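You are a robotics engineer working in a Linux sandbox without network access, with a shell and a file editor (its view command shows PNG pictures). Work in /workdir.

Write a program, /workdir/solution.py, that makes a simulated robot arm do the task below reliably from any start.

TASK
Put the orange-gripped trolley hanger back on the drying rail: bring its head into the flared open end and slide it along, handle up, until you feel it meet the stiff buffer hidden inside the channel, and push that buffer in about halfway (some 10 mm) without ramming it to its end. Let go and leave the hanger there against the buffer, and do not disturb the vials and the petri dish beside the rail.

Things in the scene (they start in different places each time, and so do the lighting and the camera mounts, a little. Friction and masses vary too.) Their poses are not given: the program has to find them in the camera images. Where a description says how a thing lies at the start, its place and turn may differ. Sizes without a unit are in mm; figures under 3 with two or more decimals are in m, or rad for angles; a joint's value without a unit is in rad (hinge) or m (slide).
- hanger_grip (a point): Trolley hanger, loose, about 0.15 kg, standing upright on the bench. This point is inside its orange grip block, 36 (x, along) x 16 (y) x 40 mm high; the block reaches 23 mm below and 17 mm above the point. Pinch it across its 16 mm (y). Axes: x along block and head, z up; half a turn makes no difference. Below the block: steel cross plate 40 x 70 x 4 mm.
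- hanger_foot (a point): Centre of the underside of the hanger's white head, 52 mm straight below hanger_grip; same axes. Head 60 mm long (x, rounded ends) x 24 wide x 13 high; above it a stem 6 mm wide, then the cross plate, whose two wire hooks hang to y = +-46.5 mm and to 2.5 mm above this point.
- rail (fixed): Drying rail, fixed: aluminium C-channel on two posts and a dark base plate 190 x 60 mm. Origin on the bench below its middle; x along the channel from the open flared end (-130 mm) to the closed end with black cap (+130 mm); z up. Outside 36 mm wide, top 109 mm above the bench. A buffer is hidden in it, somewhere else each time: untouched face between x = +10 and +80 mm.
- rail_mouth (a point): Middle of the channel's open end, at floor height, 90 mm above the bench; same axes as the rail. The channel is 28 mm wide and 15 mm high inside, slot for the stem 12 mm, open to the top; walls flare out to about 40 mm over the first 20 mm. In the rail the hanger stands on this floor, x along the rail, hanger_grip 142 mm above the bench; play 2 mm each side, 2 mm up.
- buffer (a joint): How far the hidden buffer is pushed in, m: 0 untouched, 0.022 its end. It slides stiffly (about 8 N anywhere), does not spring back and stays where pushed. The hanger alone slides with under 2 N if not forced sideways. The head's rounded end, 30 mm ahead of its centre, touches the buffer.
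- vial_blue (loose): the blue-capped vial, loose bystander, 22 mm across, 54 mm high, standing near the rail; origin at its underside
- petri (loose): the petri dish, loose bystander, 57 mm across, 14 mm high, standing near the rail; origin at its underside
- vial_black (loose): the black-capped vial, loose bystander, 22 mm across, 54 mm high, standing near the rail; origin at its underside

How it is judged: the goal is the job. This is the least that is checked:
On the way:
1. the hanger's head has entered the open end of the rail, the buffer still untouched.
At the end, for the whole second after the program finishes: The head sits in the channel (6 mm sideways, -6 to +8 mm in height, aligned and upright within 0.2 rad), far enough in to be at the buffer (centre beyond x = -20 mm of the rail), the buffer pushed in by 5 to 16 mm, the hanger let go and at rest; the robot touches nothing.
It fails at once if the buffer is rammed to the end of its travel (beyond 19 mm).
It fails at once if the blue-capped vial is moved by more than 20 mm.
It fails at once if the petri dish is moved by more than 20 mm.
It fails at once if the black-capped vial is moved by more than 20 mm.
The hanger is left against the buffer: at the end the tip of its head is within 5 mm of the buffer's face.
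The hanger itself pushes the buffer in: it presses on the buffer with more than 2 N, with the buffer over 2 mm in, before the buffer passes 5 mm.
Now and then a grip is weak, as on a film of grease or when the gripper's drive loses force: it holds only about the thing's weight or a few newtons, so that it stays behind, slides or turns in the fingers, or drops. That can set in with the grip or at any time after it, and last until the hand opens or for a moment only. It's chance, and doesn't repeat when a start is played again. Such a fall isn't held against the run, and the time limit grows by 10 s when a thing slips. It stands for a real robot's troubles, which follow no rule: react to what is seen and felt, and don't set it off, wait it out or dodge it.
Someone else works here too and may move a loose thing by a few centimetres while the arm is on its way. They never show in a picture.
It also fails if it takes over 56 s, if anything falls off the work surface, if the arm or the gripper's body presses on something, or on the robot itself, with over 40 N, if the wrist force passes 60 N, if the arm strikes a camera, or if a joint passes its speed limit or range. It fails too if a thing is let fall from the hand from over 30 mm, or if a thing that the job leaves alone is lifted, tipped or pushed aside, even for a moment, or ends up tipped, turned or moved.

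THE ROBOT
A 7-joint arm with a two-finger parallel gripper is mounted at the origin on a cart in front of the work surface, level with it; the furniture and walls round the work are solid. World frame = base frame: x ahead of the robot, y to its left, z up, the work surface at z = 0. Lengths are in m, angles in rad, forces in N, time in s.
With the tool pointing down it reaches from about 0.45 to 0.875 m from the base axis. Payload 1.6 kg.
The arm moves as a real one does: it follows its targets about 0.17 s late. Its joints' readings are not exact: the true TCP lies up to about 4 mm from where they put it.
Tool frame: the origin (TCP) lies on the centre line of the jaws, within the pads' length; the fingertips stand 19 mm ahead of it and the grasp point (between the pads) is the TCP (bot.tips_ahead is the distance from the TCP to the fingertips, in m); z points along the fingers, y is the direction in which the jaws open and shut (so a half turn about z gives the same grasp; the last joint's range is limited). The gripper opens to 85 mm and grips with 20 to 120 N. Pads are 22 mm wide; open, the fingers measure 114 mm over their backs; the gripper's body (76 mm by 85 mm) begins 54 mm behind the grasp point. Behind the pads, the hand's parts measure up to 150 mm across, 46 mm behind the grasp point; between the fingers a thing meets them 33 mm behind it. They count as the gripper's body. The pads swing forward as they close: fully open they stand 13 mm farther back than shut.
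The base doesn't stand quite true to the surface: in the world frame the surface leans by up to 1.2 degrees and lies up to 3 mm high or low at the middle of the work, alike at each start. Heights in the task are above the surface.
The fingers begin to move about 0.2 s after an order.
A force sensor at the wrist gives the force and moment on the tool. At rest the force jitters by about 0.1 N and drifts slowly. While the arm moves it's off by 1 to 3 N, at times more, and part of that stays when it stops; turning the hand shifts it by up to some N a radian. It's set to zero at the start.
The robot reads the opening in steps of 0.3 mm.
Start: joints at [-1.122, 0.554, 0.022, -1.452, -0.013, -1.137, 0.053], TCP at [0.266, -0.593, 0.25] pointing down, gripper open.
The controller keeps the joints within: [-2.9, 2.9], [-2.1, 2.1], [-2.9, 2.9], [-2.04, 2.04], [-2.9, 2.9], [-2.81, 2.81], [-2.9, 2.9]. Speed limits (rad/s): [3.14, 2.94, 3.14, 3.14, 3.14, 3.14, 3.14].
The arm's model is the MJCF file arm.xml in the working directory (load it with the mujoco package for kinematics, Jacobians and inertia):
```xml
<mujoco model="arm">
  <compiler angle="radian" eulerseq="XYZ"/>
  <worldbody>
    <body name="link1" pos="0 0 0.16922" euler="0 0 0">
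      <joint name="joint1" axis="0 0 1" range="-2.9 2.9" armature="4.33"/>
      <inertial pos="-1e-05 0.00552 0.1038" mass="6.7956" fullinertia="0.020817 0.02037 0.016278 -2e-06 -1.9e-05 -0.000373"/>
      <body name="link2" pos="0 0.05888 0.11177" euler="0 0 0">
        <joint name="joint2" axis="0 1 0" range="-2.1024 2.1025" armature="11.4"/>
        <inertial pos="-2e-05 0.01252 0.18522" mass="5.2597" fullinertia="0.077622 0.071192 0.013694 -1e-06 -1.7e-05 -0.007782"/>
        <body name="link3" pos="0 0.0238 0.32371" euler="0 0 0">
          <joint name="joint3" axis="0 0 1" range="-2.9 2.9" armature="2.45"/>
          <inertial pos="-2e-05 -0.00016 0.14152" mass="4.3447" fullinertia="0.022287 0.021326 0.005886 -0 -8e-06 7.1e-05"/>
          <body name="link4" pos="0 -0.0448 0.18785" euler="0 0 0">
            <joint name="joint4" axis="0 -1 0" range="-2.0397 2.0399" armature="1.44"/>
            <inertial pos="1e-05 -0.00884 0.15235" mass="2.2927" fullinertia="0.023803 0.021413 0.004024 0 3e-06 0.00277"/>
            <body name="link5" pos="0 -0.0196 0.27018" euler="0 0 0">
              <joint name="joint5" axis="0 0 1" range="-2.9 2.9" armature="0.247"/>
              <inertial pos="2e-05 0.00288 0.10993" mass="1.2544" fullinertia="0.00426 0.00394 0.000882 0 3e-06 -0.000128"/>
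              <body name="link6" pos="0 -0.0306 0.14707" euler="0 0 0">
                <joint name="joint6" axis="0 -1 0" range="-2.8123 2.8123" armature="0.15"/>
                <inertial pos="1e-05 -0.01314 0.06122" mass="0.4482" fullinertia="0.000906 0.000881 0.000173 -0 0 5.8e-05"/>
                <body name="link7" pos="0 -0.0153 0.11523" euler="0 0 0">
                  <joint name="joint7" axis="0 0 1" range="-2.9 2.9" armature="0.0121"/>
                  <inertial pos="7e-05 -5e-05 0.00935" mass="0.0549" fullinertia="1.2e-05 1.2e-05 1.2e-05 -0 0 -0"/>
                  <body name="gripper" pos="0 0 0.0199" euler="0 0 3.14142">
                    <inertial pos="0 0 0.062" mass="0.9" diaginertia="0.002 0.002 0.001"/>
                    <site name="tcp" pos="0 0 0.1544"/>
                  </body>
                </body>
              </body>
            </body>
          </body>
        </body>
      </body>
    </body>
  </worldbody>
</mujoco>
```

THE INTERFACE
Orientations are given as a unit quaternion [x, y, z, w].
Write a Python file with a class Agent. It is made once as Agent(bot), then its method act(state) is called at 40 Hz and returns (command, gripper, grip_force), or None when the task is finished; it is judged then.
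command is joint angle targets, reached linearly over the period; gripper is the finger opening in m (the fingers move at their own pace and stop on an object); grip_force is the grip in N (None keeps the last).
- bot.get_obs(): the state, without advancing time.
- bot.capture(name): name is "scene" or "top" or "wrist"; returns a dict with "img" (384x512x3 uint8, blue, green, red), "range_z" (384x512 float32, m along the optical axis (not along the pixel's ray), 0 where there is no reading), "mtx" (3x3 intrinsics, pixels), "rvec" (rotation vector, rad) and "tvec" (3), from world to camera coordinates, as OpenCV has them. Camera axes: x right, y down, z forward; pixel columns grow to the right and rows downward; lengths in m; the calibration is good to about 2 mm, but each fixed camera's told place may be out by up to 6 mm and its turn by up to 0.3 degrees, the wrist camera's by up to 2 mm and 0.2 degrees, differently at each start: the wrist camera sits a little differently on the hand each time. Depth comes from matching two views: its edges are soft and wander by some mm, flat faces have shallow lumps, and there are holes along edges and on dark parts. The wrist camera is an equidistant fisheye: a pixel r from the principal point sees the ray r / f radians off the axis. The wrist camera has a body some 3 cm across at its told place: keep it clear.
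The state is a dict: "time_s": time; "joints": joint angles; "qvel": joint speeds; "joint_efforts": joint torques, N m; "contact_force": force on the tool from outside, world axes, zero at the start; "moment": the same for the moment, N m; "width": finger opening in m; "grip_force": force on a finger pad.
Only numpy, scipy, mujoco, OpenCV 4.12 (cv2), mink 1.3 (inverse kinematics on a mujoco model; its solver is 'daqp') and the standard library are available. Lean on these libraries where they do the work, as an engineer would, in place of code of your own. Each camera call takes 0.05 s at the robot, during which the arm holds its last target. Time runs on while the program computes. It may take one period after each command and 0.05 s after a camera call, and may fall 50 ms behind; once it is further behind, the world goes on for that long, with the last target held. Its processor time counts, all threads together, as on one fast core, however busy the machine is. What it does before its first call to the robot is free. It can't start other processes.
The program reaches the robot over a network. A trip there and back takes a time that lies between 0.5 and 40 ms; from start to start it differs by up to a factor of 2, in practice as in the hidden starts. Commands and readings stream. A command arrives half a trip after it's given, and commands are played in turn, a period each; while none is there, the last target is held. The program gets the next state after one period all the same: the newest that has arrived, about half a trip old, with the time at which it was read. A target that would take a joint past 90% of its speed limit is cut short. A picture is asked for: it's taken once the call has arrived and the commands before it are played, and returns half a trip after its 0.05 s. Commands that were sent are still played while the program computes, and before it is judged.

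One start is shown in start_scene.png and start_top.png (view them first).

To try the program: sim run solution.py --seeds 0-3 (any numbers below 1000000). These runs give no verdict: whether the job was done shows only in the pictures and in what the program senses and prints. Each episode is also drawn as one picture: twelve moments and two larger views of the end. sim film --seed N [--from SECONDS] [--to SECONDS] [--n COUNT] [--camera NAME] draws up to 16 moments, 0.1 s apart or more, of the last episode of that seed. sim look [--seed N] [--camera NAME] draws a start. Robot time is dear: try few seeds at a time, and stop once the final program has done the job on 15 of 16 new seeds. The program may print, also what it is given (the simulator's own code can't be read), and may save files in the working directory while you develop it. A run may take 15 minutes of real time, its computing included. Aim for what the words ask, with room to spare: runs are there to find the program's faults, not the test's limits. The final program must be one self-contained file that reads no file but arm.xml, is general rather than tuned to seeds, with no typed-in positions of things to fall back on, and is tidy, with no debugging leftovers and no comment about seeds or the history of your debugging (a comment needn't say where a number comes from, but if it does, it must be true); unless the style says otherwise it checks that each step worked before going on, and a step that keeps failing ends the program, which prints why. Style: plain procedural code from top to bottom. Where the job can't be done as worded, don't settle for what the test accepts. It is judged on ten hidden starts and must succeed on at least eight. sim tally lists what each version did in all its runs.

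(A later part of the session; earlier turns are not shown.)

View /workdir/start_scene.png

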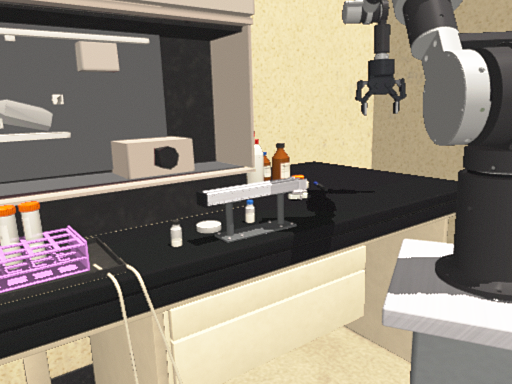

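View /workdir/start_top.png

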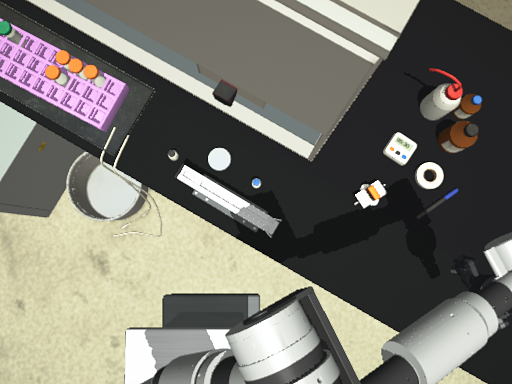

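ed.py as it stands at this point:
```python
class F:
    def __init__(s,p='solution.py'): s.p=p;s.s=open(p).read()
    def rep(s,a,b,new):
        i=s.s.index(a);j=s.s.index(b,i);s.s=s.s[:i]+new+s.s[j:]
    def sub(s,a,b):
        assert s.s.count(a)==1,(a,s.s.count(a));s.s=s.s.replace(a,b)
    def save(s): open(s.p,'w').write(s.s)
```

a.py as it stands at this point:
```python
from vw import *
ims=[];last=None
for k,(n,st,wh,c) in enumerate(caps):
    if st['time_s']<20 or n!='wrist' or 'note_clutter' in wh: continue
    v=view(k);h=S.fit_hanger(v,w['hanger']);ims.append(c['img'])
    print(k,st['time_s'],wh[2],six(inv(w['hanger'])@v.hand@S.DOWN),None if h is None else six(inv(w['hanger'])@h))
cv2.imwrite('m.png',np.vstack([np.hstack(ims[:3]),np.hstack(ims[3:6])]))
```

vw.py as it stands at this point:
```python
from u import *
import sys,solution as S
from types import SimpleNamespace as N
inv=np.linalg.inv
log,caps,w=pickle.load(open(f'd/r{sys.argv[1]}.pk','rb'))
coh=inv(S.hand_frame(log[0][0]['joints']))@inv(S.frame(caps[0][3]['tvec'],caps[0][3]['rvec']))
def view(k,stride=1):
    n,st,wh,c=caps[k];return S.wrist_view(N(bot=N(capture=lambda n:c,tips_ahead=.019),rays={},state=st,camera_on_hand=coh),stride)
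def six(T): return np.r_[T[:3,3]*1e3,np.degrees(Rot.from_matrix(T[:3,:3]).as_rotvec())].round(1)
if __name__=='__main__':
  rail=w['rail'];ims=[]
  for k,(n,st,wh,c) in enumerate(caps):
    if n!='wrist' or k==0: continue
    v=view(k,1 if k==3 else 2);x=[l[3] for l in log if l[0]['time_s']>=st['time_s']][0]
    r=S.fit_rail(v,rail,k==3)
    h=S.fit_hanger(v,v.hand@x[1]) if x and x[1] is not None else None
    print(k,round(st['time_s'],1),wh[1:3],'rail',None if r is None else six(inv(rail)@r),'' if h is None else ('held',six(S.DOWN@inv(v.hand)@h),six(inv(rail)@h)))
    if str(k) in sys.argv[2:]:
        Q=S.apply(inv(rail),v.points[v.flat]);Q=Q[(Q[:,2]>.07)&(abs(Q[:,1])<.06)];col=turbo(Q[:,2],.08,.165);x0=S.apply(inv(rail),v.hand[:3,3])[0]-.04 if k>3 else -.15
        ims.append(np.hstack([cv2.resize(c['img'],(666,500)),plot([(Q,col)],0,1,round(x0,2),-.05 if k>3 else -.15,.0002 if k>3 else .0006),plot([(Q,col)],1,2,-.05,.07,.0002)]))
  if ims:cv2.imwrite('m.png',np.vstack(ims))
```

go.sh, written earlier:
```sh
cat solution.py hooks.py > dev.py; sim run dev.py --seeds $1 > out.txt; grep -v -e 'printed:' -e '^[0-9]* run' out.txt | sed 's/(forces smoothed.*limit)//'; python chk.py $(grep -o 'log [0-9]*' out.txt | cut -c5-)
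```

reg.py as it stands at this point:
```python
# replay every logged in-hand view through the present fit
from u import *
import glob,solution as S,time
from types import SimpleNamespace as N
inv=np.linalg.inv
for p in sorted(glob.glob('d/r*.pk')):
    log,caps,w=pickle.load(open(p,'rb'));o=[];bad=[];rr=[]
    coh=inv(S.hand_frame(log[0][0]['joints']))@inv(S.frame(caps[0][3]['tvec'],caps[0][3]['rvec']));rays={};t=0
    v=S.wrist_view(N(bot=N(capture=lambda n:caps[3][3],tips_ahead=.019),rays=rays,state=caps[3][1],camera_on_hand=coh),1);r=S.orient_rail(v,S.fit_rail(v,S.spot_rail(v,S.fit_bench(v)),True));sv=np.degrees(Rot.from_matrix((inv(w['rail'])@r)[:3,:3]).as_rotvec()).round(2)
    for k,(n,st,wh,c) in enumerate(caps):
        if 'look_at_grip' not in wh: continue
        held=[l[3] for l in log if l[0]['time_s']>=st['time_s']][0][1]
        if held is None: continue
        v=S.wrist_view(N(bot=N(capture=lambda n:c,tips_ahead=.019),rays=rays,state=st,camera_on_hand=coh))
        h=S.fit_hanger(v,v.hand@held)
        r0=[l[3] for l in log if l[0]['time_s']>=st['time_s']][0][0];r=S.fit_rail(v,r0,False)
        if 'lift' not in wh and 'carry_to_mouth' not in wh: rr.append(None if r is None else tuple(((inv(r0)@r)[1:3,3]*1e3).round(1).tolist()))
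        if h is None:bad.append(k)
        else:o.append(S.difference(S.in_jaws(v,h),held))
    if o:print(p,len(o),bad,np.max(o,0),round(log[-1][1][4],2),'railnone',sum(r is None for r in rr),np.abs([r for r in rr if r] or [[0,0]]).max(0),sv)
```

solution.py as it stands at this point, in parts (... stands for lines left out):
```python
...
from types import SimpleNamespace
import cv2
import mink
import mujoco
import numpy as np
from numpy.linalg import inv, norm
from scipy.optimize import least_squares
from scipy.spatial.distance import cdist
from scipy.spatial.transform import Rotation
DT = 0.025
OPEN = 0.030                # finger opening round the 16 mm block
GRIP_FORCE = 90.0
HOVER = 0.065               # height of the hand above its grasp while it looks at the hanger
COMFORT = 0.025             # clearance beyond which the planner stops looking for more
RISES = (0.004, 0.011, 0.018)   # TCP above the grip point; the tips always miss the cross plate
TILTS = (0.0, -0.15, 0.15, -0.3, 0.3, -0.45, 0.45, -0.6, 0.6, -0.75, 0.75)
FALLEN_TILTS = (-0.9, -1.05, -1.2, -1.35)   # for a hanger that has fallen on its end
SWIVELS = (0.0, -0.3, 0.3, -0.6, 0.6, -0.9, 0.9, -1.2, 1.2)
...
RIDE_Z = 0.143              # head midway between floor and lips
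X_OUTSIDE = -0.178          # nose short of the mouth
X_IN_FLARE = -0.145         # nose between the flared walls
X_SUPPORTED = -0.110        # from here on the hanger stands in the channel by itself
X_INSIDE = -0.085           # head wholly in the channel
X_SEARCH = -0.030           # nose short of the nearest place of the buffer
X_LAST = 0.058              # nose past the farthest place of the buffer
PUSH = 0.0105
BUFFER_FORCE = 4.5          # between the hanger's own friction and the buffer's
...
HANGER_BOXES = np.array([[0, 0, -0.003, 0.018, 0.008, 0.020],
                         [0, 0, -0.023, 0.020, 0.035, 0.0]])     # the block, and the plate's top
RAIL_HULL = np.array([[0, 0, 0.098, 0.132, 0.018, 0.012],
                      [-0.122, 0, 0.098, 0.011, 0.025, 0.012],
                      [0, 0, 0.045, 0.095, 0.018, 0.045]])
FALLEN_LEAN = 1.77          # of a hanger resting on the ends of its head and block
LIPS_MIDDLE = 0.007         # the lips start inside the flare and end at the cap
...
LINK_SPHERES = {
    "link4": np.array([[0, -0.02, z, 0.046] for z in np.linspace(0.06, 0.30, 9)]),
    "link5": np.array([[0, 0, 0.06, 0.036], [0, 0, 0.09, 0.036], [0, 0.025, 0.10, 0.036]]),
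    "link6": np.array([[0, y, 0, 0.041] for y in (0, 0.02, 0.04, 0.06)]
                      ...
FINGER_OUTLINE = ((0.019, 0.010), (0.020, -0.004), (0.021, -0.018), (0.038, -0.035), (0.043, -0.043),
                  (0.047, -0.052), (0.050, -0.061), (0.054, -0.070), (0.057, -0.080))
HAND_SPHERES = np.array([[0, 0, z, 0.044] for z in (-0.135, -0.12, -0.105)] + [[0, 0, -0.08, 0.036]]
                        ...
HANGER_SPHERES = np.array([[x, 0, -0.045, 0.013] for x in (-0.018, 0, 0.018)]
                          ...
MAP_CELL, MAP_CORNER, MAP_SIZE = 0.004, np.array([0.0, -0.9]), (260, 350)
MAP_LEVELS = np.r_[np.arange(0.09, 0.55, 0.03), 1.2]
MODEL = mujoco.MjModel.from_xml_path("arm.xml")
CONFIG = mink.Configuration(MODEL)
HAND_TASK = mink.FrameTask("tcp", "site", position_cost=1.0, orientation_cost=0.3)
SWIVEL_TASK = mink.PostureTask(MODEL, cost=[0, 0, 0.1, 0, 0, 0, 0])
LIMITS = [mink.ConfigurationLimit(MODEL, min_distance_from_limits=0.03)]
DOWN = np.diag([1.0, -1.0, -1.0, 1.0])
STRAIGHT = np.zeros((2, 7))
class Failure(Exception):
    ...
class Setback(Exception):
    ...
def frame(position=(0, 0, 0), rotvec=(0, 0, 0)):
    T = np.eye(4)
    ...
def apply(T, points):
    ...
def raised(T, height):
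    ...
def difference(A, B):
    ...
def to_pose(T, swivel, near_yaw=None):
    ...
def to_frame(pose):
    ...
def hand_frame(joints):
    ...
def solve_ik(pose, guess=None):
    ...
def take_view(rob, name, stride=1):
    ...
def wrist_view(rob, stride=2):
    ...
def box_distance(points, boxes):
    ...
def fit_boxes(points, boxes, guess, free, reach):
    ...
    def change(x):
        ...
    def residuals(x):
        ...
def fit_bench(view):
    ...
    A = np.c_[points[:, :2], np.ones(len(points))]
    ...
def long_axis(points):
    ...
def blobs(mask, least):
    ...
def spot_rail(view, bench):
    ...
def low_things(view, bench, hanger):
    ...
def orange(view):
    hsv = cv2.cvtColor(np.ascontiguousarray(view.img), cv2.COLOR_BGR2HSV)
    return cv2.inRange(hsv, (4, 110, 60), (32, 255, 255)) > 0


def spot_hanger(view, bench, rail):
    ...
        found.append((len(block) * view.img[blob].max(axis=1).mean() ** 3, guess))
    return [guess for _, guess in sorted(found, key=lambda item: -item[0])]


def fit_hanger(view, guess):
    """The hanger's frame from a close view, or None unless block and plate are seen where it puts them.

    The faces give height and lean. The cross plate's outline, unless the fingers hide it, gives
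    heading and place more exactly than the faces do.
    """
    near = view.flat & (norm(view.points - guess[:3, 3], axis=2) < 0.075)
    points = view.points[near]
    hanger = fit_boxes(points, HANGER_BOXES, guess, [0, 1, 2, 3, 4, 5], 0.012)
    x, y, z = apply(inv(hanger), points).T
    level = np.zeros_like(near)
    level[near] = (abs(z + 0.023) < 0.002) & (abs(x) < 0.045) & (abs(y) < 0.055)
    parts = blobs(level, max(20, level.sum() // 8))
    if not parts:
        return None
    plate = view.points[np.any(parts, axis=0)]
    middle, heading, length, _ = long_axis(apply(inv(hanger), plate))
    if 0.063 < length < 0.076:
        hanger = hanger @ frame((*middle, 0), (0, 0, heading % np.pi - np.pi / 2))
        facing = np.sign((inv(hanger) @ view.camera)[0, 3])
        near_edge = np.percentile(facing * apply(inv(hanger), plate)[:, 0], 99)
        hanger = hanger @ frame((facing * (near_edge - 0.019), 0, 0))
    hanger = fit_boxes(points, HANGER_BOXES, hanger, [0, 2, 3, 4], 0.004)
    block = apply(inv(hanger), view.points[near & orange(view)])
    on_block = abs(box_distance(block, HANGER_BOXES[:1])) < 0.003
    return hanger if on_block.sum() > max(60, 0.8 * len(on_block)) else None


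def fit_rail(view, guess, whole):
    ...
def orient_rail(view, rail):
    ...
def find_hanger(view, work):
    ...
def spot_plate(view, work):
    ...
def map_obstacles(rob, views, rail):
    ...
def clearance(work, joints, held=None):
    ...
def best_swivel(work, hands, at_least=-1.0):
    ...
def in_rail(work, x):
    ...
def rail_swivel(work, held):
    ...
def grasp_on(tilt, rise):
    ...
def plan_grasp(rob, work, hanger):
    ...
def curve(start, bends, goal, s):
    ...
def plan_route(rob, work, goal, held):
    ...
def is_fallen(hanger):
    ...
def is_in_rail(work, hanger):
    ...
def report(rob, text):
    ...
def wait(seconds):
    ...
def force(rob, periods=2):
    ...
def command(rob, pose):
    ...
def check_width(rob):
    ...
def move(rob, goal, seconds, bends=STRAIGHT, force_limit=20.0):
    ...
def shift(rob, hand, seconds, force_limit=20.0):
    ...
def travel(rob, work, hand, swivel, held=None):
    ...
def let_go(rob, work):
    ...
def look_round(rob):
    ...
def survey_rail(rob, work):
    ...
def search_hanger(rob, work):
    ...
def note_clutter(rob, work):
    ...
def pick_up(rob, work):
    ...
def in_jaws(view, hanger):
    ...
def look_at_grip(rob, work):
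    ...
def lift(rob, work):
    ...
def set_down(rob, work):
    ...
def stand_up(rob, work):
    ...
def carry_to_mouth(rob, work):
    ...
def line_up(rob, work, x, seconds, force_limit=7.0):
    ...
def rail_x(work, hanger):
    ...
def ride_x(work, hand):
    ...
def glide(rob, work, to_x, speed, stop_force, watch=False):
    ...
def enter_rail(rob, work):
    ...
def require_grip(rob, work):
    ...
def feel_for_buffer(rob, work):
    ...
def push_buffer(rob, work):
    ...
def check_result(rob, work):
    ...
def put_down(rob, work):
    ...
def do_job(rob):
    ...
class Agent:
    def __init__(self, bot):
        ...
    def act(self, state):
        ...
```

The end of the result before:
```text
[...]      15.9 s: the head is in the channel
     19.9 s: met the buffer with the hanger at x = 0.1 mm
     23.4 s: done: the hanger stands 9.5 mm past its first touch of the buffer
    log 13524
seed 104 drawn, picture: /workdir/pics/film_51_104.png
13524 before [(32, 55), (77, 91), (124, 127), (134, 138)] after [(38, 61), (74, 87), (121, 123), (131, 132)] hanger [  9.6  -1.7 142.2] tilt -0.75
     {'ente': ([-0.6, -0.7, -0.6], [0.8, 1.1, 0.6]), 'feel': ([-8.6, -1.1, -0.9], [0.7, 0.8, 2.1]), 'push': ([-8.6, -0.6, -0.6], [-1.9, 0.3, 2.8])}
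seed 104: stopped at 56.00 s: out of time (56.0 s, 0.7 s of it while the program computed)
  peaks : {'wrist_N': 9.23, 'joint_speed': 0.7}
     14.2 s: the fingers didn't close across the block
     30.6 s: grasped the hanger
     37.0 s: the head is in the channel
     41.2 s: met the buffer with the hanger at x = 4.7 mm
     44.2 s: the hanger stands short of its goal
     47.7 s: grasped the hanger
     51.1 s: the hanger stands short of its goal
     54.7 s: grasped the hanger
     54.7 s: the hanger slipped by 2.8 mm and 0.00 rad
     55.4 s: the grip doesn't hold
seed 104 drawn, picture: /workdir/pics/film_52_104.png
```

```bash
cd /workdir; python - <<'E'
from ed import F
f=F()
f.sub("""        facing = np.sign((inv(hanger) @ view.camera)[0, 3])
        near_edge = np.percentile(facing * apply(inv(hanger), plate)[:, 0], 99)
        hanger = hanger @ frame((facing * (near_edge - 0.019), 0, 0))
""","""    front = np.sign(hanger[:3, 0] @ view.hand[:3, 0])     # the edge that the fingers leave in view
    edge = np.percentile(front * apply(inv(hanger), plate)[:, 0], 99)
    hanger = hanger @ frame((front * (edge - 0.019), 0, 0))
""")
f.sub("The cross plate's outline, unless the fingers hide it, gives\n    heading and place more exactly than the faces do.","The cross plate's outline, as far as the fingers leave it\n    in view, gives heading and place more exactly than the faces do.")
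f.sub("parts = blobs(level, max(20, level.sum() // 8))","parts = blobs(level, max(8, level.sum() // 25))")
f.save()
E
python reg.py | cut -c1-50; python a.py 11516 | head -5; for t in -0.6 -0.45; do cp hooks0.py hooks.py; echo "TILTS=($t,)" >> hooks.py; sh go.sh 104; python reg.py | grep 13524; done; cp hooks0.py hooks.py
```

```text
d/r11195.pk 17 [] [0.0017 0.0053] -0.01 railnone 0
d/r11516.pk 4 [] [0.0008 0.0055] 0.89 railnone 0 [
d/r13215.pk 14 [] [0.0009 0.0123] -0.0 railnone 0 
d/r13340.pk 17 [] [0.0003 0.0108] -0.01 railnone 0
d/r13469.pk 18 [] [0.0003 0.0096] -0.0 railnone 0 
d/r13524.pk 13 [] [0.0042 0.0093] -0.75 railnone 0
d/r13857.pk 19 [] [0.0005 0.0073] -0.02 railnone 0
d/r14409.pk 13 [] [0.0017 0.009 ] -0.32 railnone 0
d/r14571.pk 15 [] [0.0004 0.0085] -0.0 railnone 0 
d/r15286.pk 14 [] [0.0004 0.0175] -0.0 railnone 0 
d/r15394.pk 20 [] [0.0005 0.0134] -0.01 railnone 0
d/r15468.pk 16 [] [0.0003 0.0088] -0.16 railnone 0
d/r15815.pk 13 [] [0.0007 0.0067] 0.44 railnone 0 
d/r16766.pk 16 [] [0.0004 0.0094] -0.01 railnone 0
d/r17257.pk 16 [] [0.0007 0.0091] 0.0 railnone 0 [
d/r18371.pk 22 [] [0.0006 0.0153] -0.01 railnone 0
d/r18504.pk 19 [] [0.0006 0.0148] -0.0 railnone 0 
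15 20.5583 search_hanger [-215.2   -9.9 -252.6  137.9   -0.6 -112.3] None
17 23.2167 pick_up [-75.1  -2.2  -7.8   5.6 -51.9  -0.1] None
18 24.0583 pick_up [-50.1  -1.1  -5.5   0.2 -52.    0.5] [ 0.1  0.3 -0.2 -0.1 -0.2  0.4]
19 25.25 pick_up [ -9.3   0.2   3.7   0.  -51.7   0.3] [ 0.1 -0.9 -0.2  0.2  0.3 -0. ]
21 27.2167 pick_up [-72.6  -1.2 -10.3   0.1 -52.    0.5] None
seed 104: ran (39.88 s, 0.71 s of it while the program computed)
  peaks : {'wrist_N': 11.68, 'joint_speed': 0.68}
      9.3 s: grasped the hanger
     11.1 s: the hanger slipped by 4.1 mm and 0.02 rad
     11.1 s: the grip is too weak to lift the hanger
     18.0 s: grasped the hanger
     18.7 s: the hanger slipped by 3.0 mm and 0.01 rad
     18.7 s: the grip is too weak to lift the hanger
     24.3 s: grasped the hanger
     30.7 s: the head is in the channel
     34.6 s: met the buffer with the hanger at x = -1.3 mm
     38.4 s: done: the hanger stands 9.0 mm past its first touch of the buffer
    log 13524
seed 104 drawn, picture: /workdir/pics/film_53_104.png
13524 before [(32, 54), (78, 91), (124, 127), (136, 137)] after [(33, 62), (74, 87), (121, 124)] hanger [  7.7  -2.6 142.3] tilt -0.61
     {'ente': ([-0.5, -0.4, -0.4], [1.0, 0.8, 0.8]), 'feel': ([-8.4, -0.5, -0.5], [1.0, 1.7, 1.9]), 'push': ([-8.3, -0.9, -0.2], [-1.8, 0.8, 2.6])}
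d/r13524.pk 17 [] [0.0024 0.0121] -0.61 railnone 0 [0.2 0. ] [-0.  0.  0.]
seed 104: ran (29.98 s, 0.57 s of it while the program computed)
  peaks : {'wrist_N': 0.63, 'joint_speed': 0.67}
     28.7 s: giving up: the hand can't be placed round the hanger's grip
    log 13524
seed 104 drawn, picture: /workdir/pics/film_54_104.png
13524 before [(31, 55), (78, 91), (123, 127), (135, 136)] after [] hanger [-329.2  -65.2   50.1] tilt -0.47
     {}
```

```bash
cd /workdir; cp d/r13524.pk d/t45.pk; cat > b.py <<'E'
from vw import *
H=w['hanger'];ims=[]
for k in (4,5,6):
    v=view(k,1 if k==4 else 2);h=S.fit_hanger(v,H);print(k,caps[k][1]['time_s'],six(inv(H)@v.hand@S.DOWN),None if h is None else six(inv(H)@h))
    Q=S.apply(inv(H),v.points[v.flat]);Q=Q[Q[:,2]>-.045];col=turbo(Q[:,2],-.045,.02)
    O=S.apply(inv(H),v.points[v.flat&S.orange(v)])
    ims.append(np.hstack([cv2.resize(caps[k][3]['img'][120:340,170:390],(500,500)),plot([(Q,col)],0,1,-.05,-.05,.0002),plot([(Q,col),(O,(255,255,255))],0,2,-.05,-.05,.0002)]))
cv2.imwrite('m.png',np.vstack(ims))
for k in range(7,len(caps)):
    v=view(k,2);h=S.fit_hanger(v,H);print(k,caps[k][1]['time_s'],six(inv(H)@v.hand@S.DOWN),None if h is None else six(inv(H)@h))
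E
python b.py 13524
```

View /workdir/m.png

```text
4 6.2083 [ -1.4   3.   62.    0.5 -25.9   0.9] [ 1.9 -0.3 -0.1  0.3 -0.   0.7]
5 7.0417 [ -0.6  -0.7  46.    0.5 -25.9   0.6] [-1.5 -0.3 -0.1 -0.1 -0.5 -0. ]
6 8.225 [ -1.5  -0.4   4.2  -0.1 -26.2  -0. ] None
7 10.075 [  0.3  -1.   69.    0.5 -25.9   0.6] [-1.5 -0.3  0.   0.2  0.1  2. ]
8 10.9 [ -0.7  -0.6  46.1   0.4 -25.9   1.3] [-1.7  0.8 -0.1  0.2  0.   0.6]
9 12.0833 [ -1.5   0.7   4.3   0.3 -25.8   0.6] None
10 13.9417 [ -0.5  -0.8  69.    0.4 -25.9   1.3] [-0.2  0.1 -0.   0.3  0.1  1. ]
11 14.775 [  0.1  -0.3  46.2   0.4 -25.5   0.3] [-1.2  0.8 -0.1 -0.2  0.5 -0. ]
12 15.9583 [ -1.2   0.7   4.3  -0.2 -25.3   0. ] None
13 17.8083 [  0.8  -0.4  69.    0.4 -25.5   0.3] [ 0.5  0.1 -0.  -0.1  0.2 -0.2]
14 18.6333 [ -0.7  -0.6  46.1   0.1 -26.1   1.1] [-1.6  0.  -0.1 -0.1 -0.5  0.3]
15 19.8167 [ -1.5  -0.    4.2   0.  -26.3   0.3] None
16 21.675 [ -0.8  -0.8  69.    0.1 -26.1   1. ] [-0.3 -0.4 -0.  -0.  -0.2  0.6]
17 22.5083 [  0.   -0.6  46.2   0.3 -25.8   0.9] [-1.4  0.1 -0.2 -0.1 -0.2  0.5]
18 23.6917 [ -1.5  -0.1   4.2   0.  -26.    0.6] None
19 25.5417 [  0.5  -0.8  69.1   0.2 -25.8   0.9] [-1.7  0.2 -0.1 -0.2 -0.4 -0.1]
20 26.3667 [  1.1  -0.2  46.2   0.1 -25.8   0.1] [-1.4 -1.2 -0.   0.5 -0.5  2. ]
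21 27.55 [ -1.4  -1.2   4.3   0.9 -26.2   1.9] None
```

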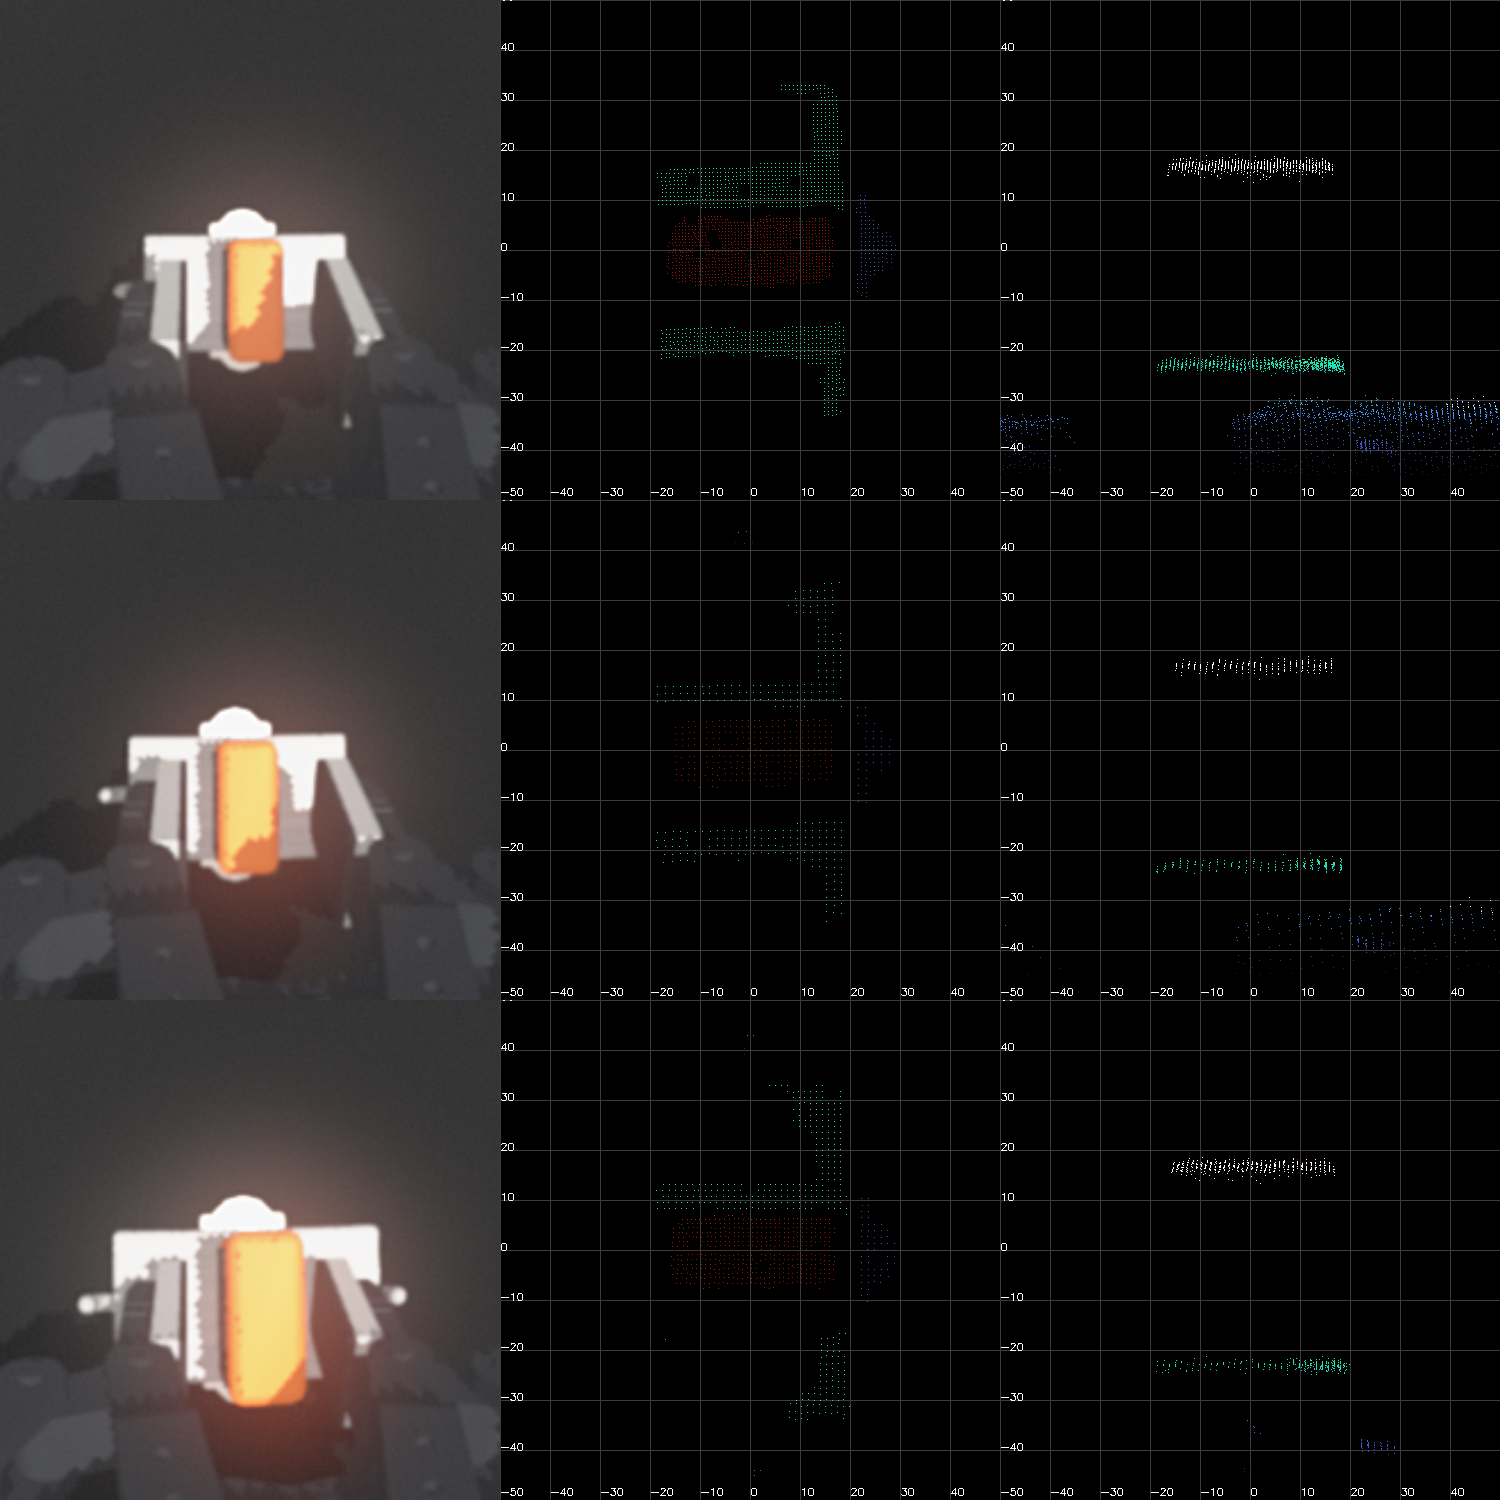

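```bash
cd /workdir; python - <<'E'
from ed import F
f=F()
f.sub("""    return cv2.inRange(hsv, (4, 110, 60), (32, 255, 255)) > 0""","""    vivid = view.img[..., 2].astype(int) - view.img[..., 0] > 55     # unlike the glare round a lit block
    return vivid & (cv2.inRange(hsv, (5, 110, 0), (32, 255, 255)) > 0)""")
f.rep("    if 0.063 < length < 0.076:","    block = apply(",'''    outlined = 0.063 < length < 0.076
    if outlined:
        hanger = hanger @ frame((*middle, 0), (0, 0, heading % np.pi - np.pi / 2))
    if outlined or not is_fallen(hanger):
        front = np.sign(hanger[:3, 0] @ view.hand[:3, 0])     # the edge that the fingers leave in view
        edge = np.percentile(front * apply(inv(hanger), plate)[:, 0], 99)
        hanger = hanger @ frame((front * (edge - 0.019), 0, 0))
    x, y, z = apply(inv(hanger), points).T
    sees_end = np.sum((abs(abs(x) - 0.018) < 0.003) & (abs(y) < 0.007) & (abs(z + 0.003) < 0.015)) > 40
    hanger = fit_boxes(points, HANGER_BOXES, hanger, [0, 2, 3, 4] if sees_end else [2, 3, 4], 0.004)
''')
f.sub("max(60, 0.8 * len(on_block))","max(60, 0.7 * len(on_block))")
f.save()
E
python reg.py | cut -c1-50; python a.py 11516 | head -8; python b.py 13524 | head -9; OMP_NUM_THREADS=1 python off.py | cut -c1-34 | paste - - -; for t in -0.6 -0.45; do cp hooks0.py hooks.py; echo "TILTS=($t,)" >> hooks.py; sh go.sh 104; python reg.py | grep 13524; done; cp hooks0.py hooks.py
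```

```text
d/r11195.pk 17 [] [0.0017 0.0053] -0.01 railnone 0
d/r11516.pk 4 [] [0.0008 0.0055] 0.89 railnone 0 [
d/r13215.pk 14 [] [0.0009 0.0123] -0.0 railnone 0 
d/r13340.pk 17 [] [0.0003 0.0108] -0.01 railnone 0
d/r13469.pk 18 [] [0.0003 0.0096] -0.0 railnone 0 
d/r13857.pk 19 [] [0.0005 0.0073] -0.02 railnone 0
d/r14409.pk 13 [] [0.0033 0.0143] -0.32 railnone 0
d/r14571.pk 15 [] [0.0004 0.0085] -0.0 railnone 0 
d/r15286.pk 14 [] [0.0004 0.0175] -0.0 railnone 0 
d/r15394.pk 20 [] [0.0005 0.0134] -0.01 railnone 0
d/r15468.pk 16 [] [0.0014 0.0098] -0.16 railnone 0
d/r15815.pk 13 [] [0.0007 0.0067] 0.44 railnone 0 
d/r16766.pk 16 [] [0.0004 0.0094] -0.01 railnone 0
d/r17257.pk 16 [] [0.0007 0.0091] 0.0 railnone 0 [
d/r18371.pk 22 [] [0.0006 0.0153] -0.01 railnone 0
d/r18504.pk 19 [] [0.0011 0.0187] -0.0 railnone 0 
15 20.5583 search_hanger [-215.2   -9.9 -252.6  137.9   -0.6 -112.3] None
17 23.2167 pick_up [-75.1  -2.2  -7.8   5.6 -51.9  -0.1] [-0.   1.1 -0.  -0.1 -0.4 -0.3]
18 24.0583 pick_up [-50.1  -1.1  -5.5   0.2 -52.    0.5] [ 0.1  0.3 -0.2 -0.1 -0.2  0.4]
19 25.25 pick_up [ -9.3   0.2   3.7   0.  -51.7   0.3] [ 0.1 -0.9 -0.1  0.3 -0.2 -0. ]
21 27.2167 pick_up [-72.6  -1.2 -10.3   0.1 -52.    0.5] [ 0.   2.  -0.1 -0.3 -0.4 -0.7]
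22 28.0667 pick_up [-50.2  -0.8  -5.1  -0.  -51.9   0.3] [-0.2 -0.6 -0.1 -0.2 -0.4  0.6]
23 29.2583 pick_up [ -9.5   0.1   3.7   0.2 -51.9   0.7] [ 0.1 -0.9 -0.1  0.1  0.2 -0.8]
25 31.2167 pick_up [-72.6  -0.8 -10.   -0.  -51.9   0.3] [-0.1  1.2 -0.   0.  -0.5  0.4]
4 6.2083 [ -1.4   3.   62.    0.5 -25.9   0.9] [-0.5 -0.4 -0.1  0.3 -0.1  0.7]
5 7.0417 [ -0.6  -0.7  46.    0.5 -25.9   0.6] [-0.8 -0.3 -0.1 -0.1 -0.5 -0. ]
6 8.225 [ -1.5  -0.4   4.2  -0.1 -26.2  -0. ] [ 0.2 -0.8 -0.2  0.6  0.1  1. ]
7 10.075 [  0.3  -1.   69.    0.5 -25.9   0.6] [-0.2 -0.3  0.   0.2  0.3  2. ]
8 10.9 [ -0.7  -0.6  46.1   0.4 -25.9   1.3] [-0.6  0.8 -0.1  0.2 -0.1  0.6]
9 12.0833 [ -1.5   0.7   4.3   0.3 -25.8   0.6] [-0.2 -0.6 -0.2  0.4 -0.1  0.2]
10 13.9417 [ -0.5  -0.8  69.    0.4 -25.9   1.3] [-0.2  0.1 -0.   0.3  0.1  1. ]
11 14.775 [  0.1  -0.3  46.2   0.4 -25.5   0.3] [-0.3  0.8 -0.1 -0.2  0.5 -0. ]
12 15.9583 [ -1.2   0.7   4.3  -0.2 -25.3   0. ] [-0.6 -0.4 -0.2  0.5 -0.3  1.1]
0 0.23 [ 0.3447 -0.4223  0.0508] s	1 0.22 [ 0.4373 -0.3769  0.0469] s	2 0.22 [ 0.5083 -0.3233  0.0537] s
3 0.21 [ 0.4956 -0.2223  0.0515] s	4 0.21 [ 0.4877 -0.1318  0.0531] s	5 0.22 [ 0.3815 -0.2652  0.0557] s
6 0.22 [ 0.3121 -0.3614  0.045 ] s	7 0.22 [ 0.4573 -0.2852  0.056 ] s	8 0.21 [ 0.4441 -0.2802  0.0541] s
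9 0.23 [ 0.5169 -0.4231  0.056 ] s	10 0.21 [ 0.5098 -0.2371  0.047 ] 	11 0.23 [ 0.3744 -0.3006  0.0413] 
12 0.22 [ 0.5024 -0.3174  0.0504] 	13 0.23 [ 0.4523 -0.4558  0.0479] 	14 0.22 [ 0.4061 -0.177   0.0595] 
seed 104: ran (44.17 s, 0.72 s of it while the program computed)
  peaks : {'wrist_N': 9.46, 'joint_speed': 0.68}
      9.3 s: grasped the hanger
     15.7 s: the head is in the channel
     19.6 s: met the buffer with the hanger at x = -1.0 mm
     20.9 s: the hanger slipped by 4.6 mm and 0.00 rad
     20.9 s: the grip doesn't hold
     25.8 s: grasped the hanger
     29.0 s: the hanger stands short of its goal
     32.5 s: grasped the hanger
     35.6 s: the hanger stands short of its goal
     39.2 s: grasped the hanger
     42.7 s: done: the hanger stands 7.3 mm past its first touch of the buffer
    log 13524
seed 104 drawn, picture: /workdir/pics/film_55_104.png
13524 before [(32, 55), (78, 91), (125, 127), (134, 137)] after [(32, 61), (75, 87), (122, 124), (132, 134)] hanger [  6.3  -2.2 142.3] tilt -0.61
     {'ente': ([-0.6, -0.7, -1.9], [0.6, 0.9, -0.4]), 'feel': ([-8.2, -1.0, -2.2], [0.6, 1.0, 0.3]), 'push': ([-9.1, -0.6, -2.4], [0.3, 1.8, 2.9])}
d/r13524.pk 21 [] [0.0018 0.0196] -0.61 railnone 0 [0.1 0.1] [ 0. -0.  0.]
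seed 104: ran (24.02 s, 0.61 s of it while the program computed)
  peaks : {'wrist_N': 8.33, 'joint_speed': 0.67}
      9.0 s: grasped the hanger
     15.4 s: the head is in the channel
     19.3 s: met the buffer with the hanger at x = -0.5 mm
     22.6 s: done: the hanger stands 8.1 mm past its first touch of the buffer
    log 13524
seed 104 drawn, picture: /workdir/pics/film_56_104.png
13524 before [(32, 55), (78, 91), (125, 127), (134, 137)] after [(29, 61), (75, 87), (123, 124), (132, 134)] hanger [  7.6  -0.  142.5] tilt -0.45
     {'ente': ([-0.6, -0.8, -0.6], [0.7, 0.7, 0.7]), 'feel': ([-8.3, -0.8, -0.8], [0.7, 0.9, 1.6]), 'push': ([-8.6, -0.6, -0.9], [-0.9, 0.5, 1.5])}
d/r13524.pk 13 [] [0.0022 0.0123] -0.45 railnone 0 [0.6 0.2] [ 0. -0.  0.]
```

```bash
cd /workdir; python - <<'E'
from ed import F
f=F()
f.rep("    outlined = 0.063","    x, y, z = apply(inv(hanger), points).T\n    sees_end",'''    if 0.063 < length < 0.076:
        hanger = hanger @ frame((*middle, 0), (0, 0, heading % np.pi - np.pi / 2))
    x, y, z = apply(inv(hanger), points).T
    top = x[(abs(z - 0.017) < 0.002) & (abs(y) < 0.008) & (abs(x) < 0.04)]
    if len(top) > 30 and np.ptp(top) > 0.026:
        hanger = hanger @ frame((np.percentile(top, [1, 99]).mean(), 0, 0))
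''')
f.sub("""    plate = view.points[np.any(parts, axis=0)]
    middle, heading, length, _ = long_axis(apply(inv(hanger), plate))""","""    middle, heading, length, _ = long_axis(apply(inv(hanger), view.points[np.any(parts, axis=0)]))""")
f.sub("""The cross plate's outline, as far as the fingers leave it
    in view, gives heading and place more exactly than the faces do.""","""The outlines of the cross plate and the block's top, where
    the fingers leave them in view, give heading and place more exactly than the faces do.""")
f.save()
f=F('reg.py')
f.sub("o.append(S.difference(S.in_jaws(v,h),held))","o.append(S.in_jaws(v,h)[:3,3]*1e3)")
f.sub("np.max(o,0)","np.ptp(o,axis=0).round(1)")
f.save()
E
python reg.py | cut -c1-50; python a.py 11516 | head -5
cat > c.py <<'E'
from vw import *
for k in range(len(caps)-5,len(caps)):
    v=view(k,1 if k==len(caps)-1 else 2);print(k,caps[k][2][2],six(inv(w['rail'])@S.fit_hanger(v,w['hanger'])))
E
for k in 13524 14409 15815 13469; do python c.py $k | tail -2; done
```

```text
d/r11195.pk 17 [] [10.3  0.6  1.3] -0.01 railnone 
d/r11516.pk 4 [] [0.2 0.5 0.1] 0.89 railnone 0 [0.
d/r13215.pk 14 [] [0.3 0.8 0.1] -0.0 railnone 0 [0
d/r13340.pk 17 [] [0.2 0.6 0.1] -0.01 railnone 0 [
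d/r13469.pk 18 [] [0.3 0.3 0.1] -0.0 railnone 0 [0
d/r13524.pk 13 [] [0.7 0.9 0.3] -0.45 railnone 0 [
d/r13857.pk 19 [] [0.3 0.6 0.2] -0.02 railnone 0 [
d/r14409.pk 13 [] [0.3 0.6 0.2] -0.32 railnone 0 [
d/r14571.pk 15 [] [0.3 0.7 0.1] -0.0 railnone 0 [0
d/r15286.pk 14 [] [0.4 0.6 0.2] -0.0 railnone 0 [0
d/r15394.pk 20 [] [ 0.3  0.8 11.5] -0.01 railnone 
d/r15468.pk 16 [] [0.7 0.5 0.2] -0.16 railnone 0 [
d/r15815.pk 8 [12, 13, 16, 18, 20] [0.2 0.7 0.1] 0
d/r16766.pk 16 [] [0.2 0.3 0.2] -0.01 railnone 0 [
d/r17257.pk 16 [] [ 0.5  0.5 11.3] 0.0 railnone 0 
d/r18371.pk 22 [] [1.  0.8 0.2] -0.01 railnone 0 [
d/r18504.pk 19 [] [1.9 0.8 0.3] -0.0 railnone 0 [0
15 20.5583 search_hanger [-215.2   -9.9 -252.6  137.9   -0.6 -112.3] None
17 23.2167 pick_up [-75.1  -2.2  -7.8   5.6 -51.9  -0.1] [-0.   1.1 -0.  -0.2 -0.3 -0.3]
18 24.0583 pick_up [-50.1  -1.1  -5.5   0.2 -52.    0.5] [-0.1  0.3 -0.2 -0.  -0.   0.4]
19 25.25 pick_up [ -9.3   0.2   3.7   0.  -51.7   0.3] [ 0.  -0.9 -0.1  0.1  0.2 -0. ]
21 27.2167 pick_up [-72.6  -1.2 -10.3   0.1 -52.    0.5] [ 0.   2.  -0.1 -0.1 -0.3 -0.7]
20 look_at_grip [  8.8  -0.7 143.   -0.1   0.8   4. ]
21 check_result [  8.2  -0.8 142.5  -0.1   0.3   3. ]
21 look_at_grip [ -6.7  -1.  142.7  -0.    0.4   4. ]
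22 measure_hanger [ -7.   -1.  142.4   0.1   0.7   2.1]
26 look_at_grip [ 32.4  -0.1 143.    0.1   0.4   0.8]
27 measure_hanger [ 31.6  -0.8 141.9  -0.3   0.2   1.4]
Traceback (most recent call last):
  File "/workdir/c.py", line 3, in <module>
    v=view(k,1 if k==len(caps)-1 else 2);print(k,caps[k][2][2],six(inv(w['rail'])@S.fit_hanger(v,w['hanger'])))
                                                                   ~~~~~~~~~~~~~~^~~~~~~~~~~~~~~~~~~~~~~~~~~~
ValueError: matmul: Input operand 1 does not have enough dimensions (has 0, gufunc core with signature (n?,k),(k,m?)->(n?,m?) requires 1)
```

```bash
cd /workdir; python - <<'E'
from ed import F
f=F()
f.rep("    top = x[(abs(z - 0.017)","    block = apply(",'''    facing = np.sign((inv(hanger) @ view.camera)[0, 3])
    end = x[(abs(z + 0.003) < 0.014) & (abs(y) < 0.004) & (abs(x) < 0.04)]
    top = x[(abs(z - 0.017) < 0.002) & (abs(y) < 0.008) & (abs(x) < 0.04)]
    if len(end) > 30 and np.std(end) < 0.003:
        hanger = hanger @ frame((np.median(end) - 0.018 * facing, 0, 0))
    elif len(top) > 30 and np.ptp(top) > 0.026:
        hanger = hanger @ frame((np.percentile(top, [1, 99]).mean(), 0, 0))
    hanger = fit_boxes(points, HANGER_BOXES, hanger, [2, 3, 4], 0.004)
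''')
f.rep("    The faces give height and lean.","    near = view.flat",'''    The faces give height and lean, and the cross plate's outline the heading and sideways place.
    The block's end face, or else the middle of its top, gives the place lengthwise.
    """
''')
f.save()
E
python reg.py | cut -c1-50; python a.py 11516 | head -5;for k in 13524 14409 15815 13469; do python c.py $k | tail -2; done; for t in -0.6 0.75; do cp hooks0.py hooks.py; echo "TILTS=($t,)" >> hooks.py; sh go.sh 104; python reg.py | grep 13524; done; cp hooks0.py hooks.py
```

```text
d/r11195.pk 17 [] [10.4  0.6  1.3] -0.01 railnone 
d/r11516.pk 4 [] [0.2 0.5 0.1] 0.89 railnone 0 [0.
d/r13215.pk 14 [] [0.4 0.8 0.1] -0.0 railnone 0 [0
d/r13340.pk 17 [] [0.3 0.6 0.1] -0.01 railnone 0 [
d/r13469.pk 18 [] [0.4 0.3 0.1] -0.0 railnone 0 [0
d/r13524.pk 13 [] [0.7 0.9 0.3] -0.45 railnone 0 [
d/r13857.pk 19 [] [0.2 0.6 0.2] -0.02 railnone 0 [
d/r14409.pk 13 [] [0.3 0.6 0.2] -0.32 railnone 0 [
d/r14571.pk 15 [] [0.3 0.7 0.1] -0.0 railnone 0 [0
d/r15286.pk 14 [] [0.5 0.6 0.2] -0.0 railnone 0 [0
d/r15394.pk 20 [] [ 0.3  0.8 11.4] -0.01 railnone 
d/r15468.pk 16 [] [0.7 0.5 0.2] -0.16 railnone 0 [
d/r15815.pk 13 [] [0.2 0.7 0.2] 0.44 railnone 0 [0
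d/r16766.pk 16 [] [0.2 0.3 0.2] -0.01 railnone 0 [
d/r17257.pk 16 [] [ 0.5  0.5 11.3] 0.0 railnone 0 
d/r18371.pk 22 [] [1.1 0.9 0.2] -0.01 railnone 0 [
d/r18504.pk 19 [] [1.9 0.8 0.3] -0.0 railnone 0 [0
15 20.5583 search_hanger [-215.2   -9.9 -252.6  137.9   -0.6 -112.3] None
17 23.2167 pick_up [-75.1  -2.2  -7.8   5.6 -51.9  -0.1] [-0.2  1.1 -0.1 -0.  -0.5 -0.3]
18 24.0583 pick_up [-50.1  -1.1  -5.5   0.2 -52.    0.5] [-0.2  0.3 -0.1 -0.2 -0.2  0.4]
19 25.25 pick_up [ -9.3   0.2   3.7   0.  -51.7   0.3] [-0.  -0.9 -0.2  0.4  0.2 -0. ]
21 27.2167 pick_up [-72.6  -1.2 -10.3   0.1 -52.    0.5] [-0.2  2.  -0.  -0.1 -0.4 -0.7]
20 look_at_grip [  8.8  -0.7 143.   -0.1   0.8   4. ]
21 check_result [  8.2  -0.8 142.5  -0.1   0.3   3. ]
21 look_at_grip [ -6.7  -1.  142.7  -0.    0.4   4. ]
22 measure_hanger [ -7.   -1.  142.4   0.1   0.7   2.1]
21 look_at_grip [-10.7   0.4 143.6  -0.    0.6  -1.4]
22 measure_hanger [-10.9   1.2 142.5  -0.5   0.6   1.5]
26 look_at_grip [ 32.5  -0.1 143.    0.1   0.4   0.8]
27 measure_hanger [ 31.5  -0.8 141.9  -0.3   0.2   1.4]
seed 104: ran (24.56 s, 0.69 s of it while the program computed)
  peaks : {'wrist_N': 8.25, 'joint_speed': 0.68}
      9.3 s: grasped the hanger
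     15.8 s: the head is in the channel
     19.6 s: met the buffer with the hanger at x = -1.2 mm
     23.2 s: done: the hanger stands 9.9 mm past its first touch of the buffer
    log 13524
seed 104 drawn, picture: /workdir/pics/film_57_104.png
13524 before [(31, 56), (78, 90), (124, 127), (134, 138)] after [(33, 62), (74, 86), (122, 124), (131, 135)] hanger [  8.8  -2.2 142.5] tilt -0.6
     {'ente': ([-0.7, -0.7, -0.4], [0.7, 1.0, 0.9]), 'feel': ([-8.3, -0.8, -0.7], [0.7, 1.3, 2.3]), 'push': ([-8.6, -0.6, -1.1], [-2.0, 0.4, 2.2])}
d/r13524.pk 13 [] [0.6 1.2 0.5] -0.6 railnone 0 [0.  0.2] [0. 0. 0.]
seed 104: ran (25.96 s, 0.98 s of it while the program computed)
  peaks : {'wrist_N': 10.27, 'joint_speed': 0.46}
      7.9 s: grasped the hanger
     16.8 s: the head is in the channel
     21.0 s: met the buffer with the hanger at x = 3.4 mm
     24.6 s: done: the hanger stands 9.3 mm past its first touch of the buffer
    log 13524
seed 104 drawn, picture: /workdir/pics/film_58_104.png
13524 before [(31, 55), (78, 91), (123, 127), (135, 136)] after [(29, 67), (78, 91)] hanger [ 12.7   0.3 142.3] tilt 0.75
     {'ente': ([-1.0, -0.5, -0.5], [0.4, 1.0, 0.9]), 'feel': ([-7.5, -1.4, -1.4], [0.5, 0.7, 0.9]), 'push': ([-9.7, -0.8, -4.3], [-4.2, 1.8, 0.9])}
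d/r13524.pk 14 [] [0.2 0.6 0.2] 0.75 railnone 0 [0.1 0. ] [0. 0. 0.]
```

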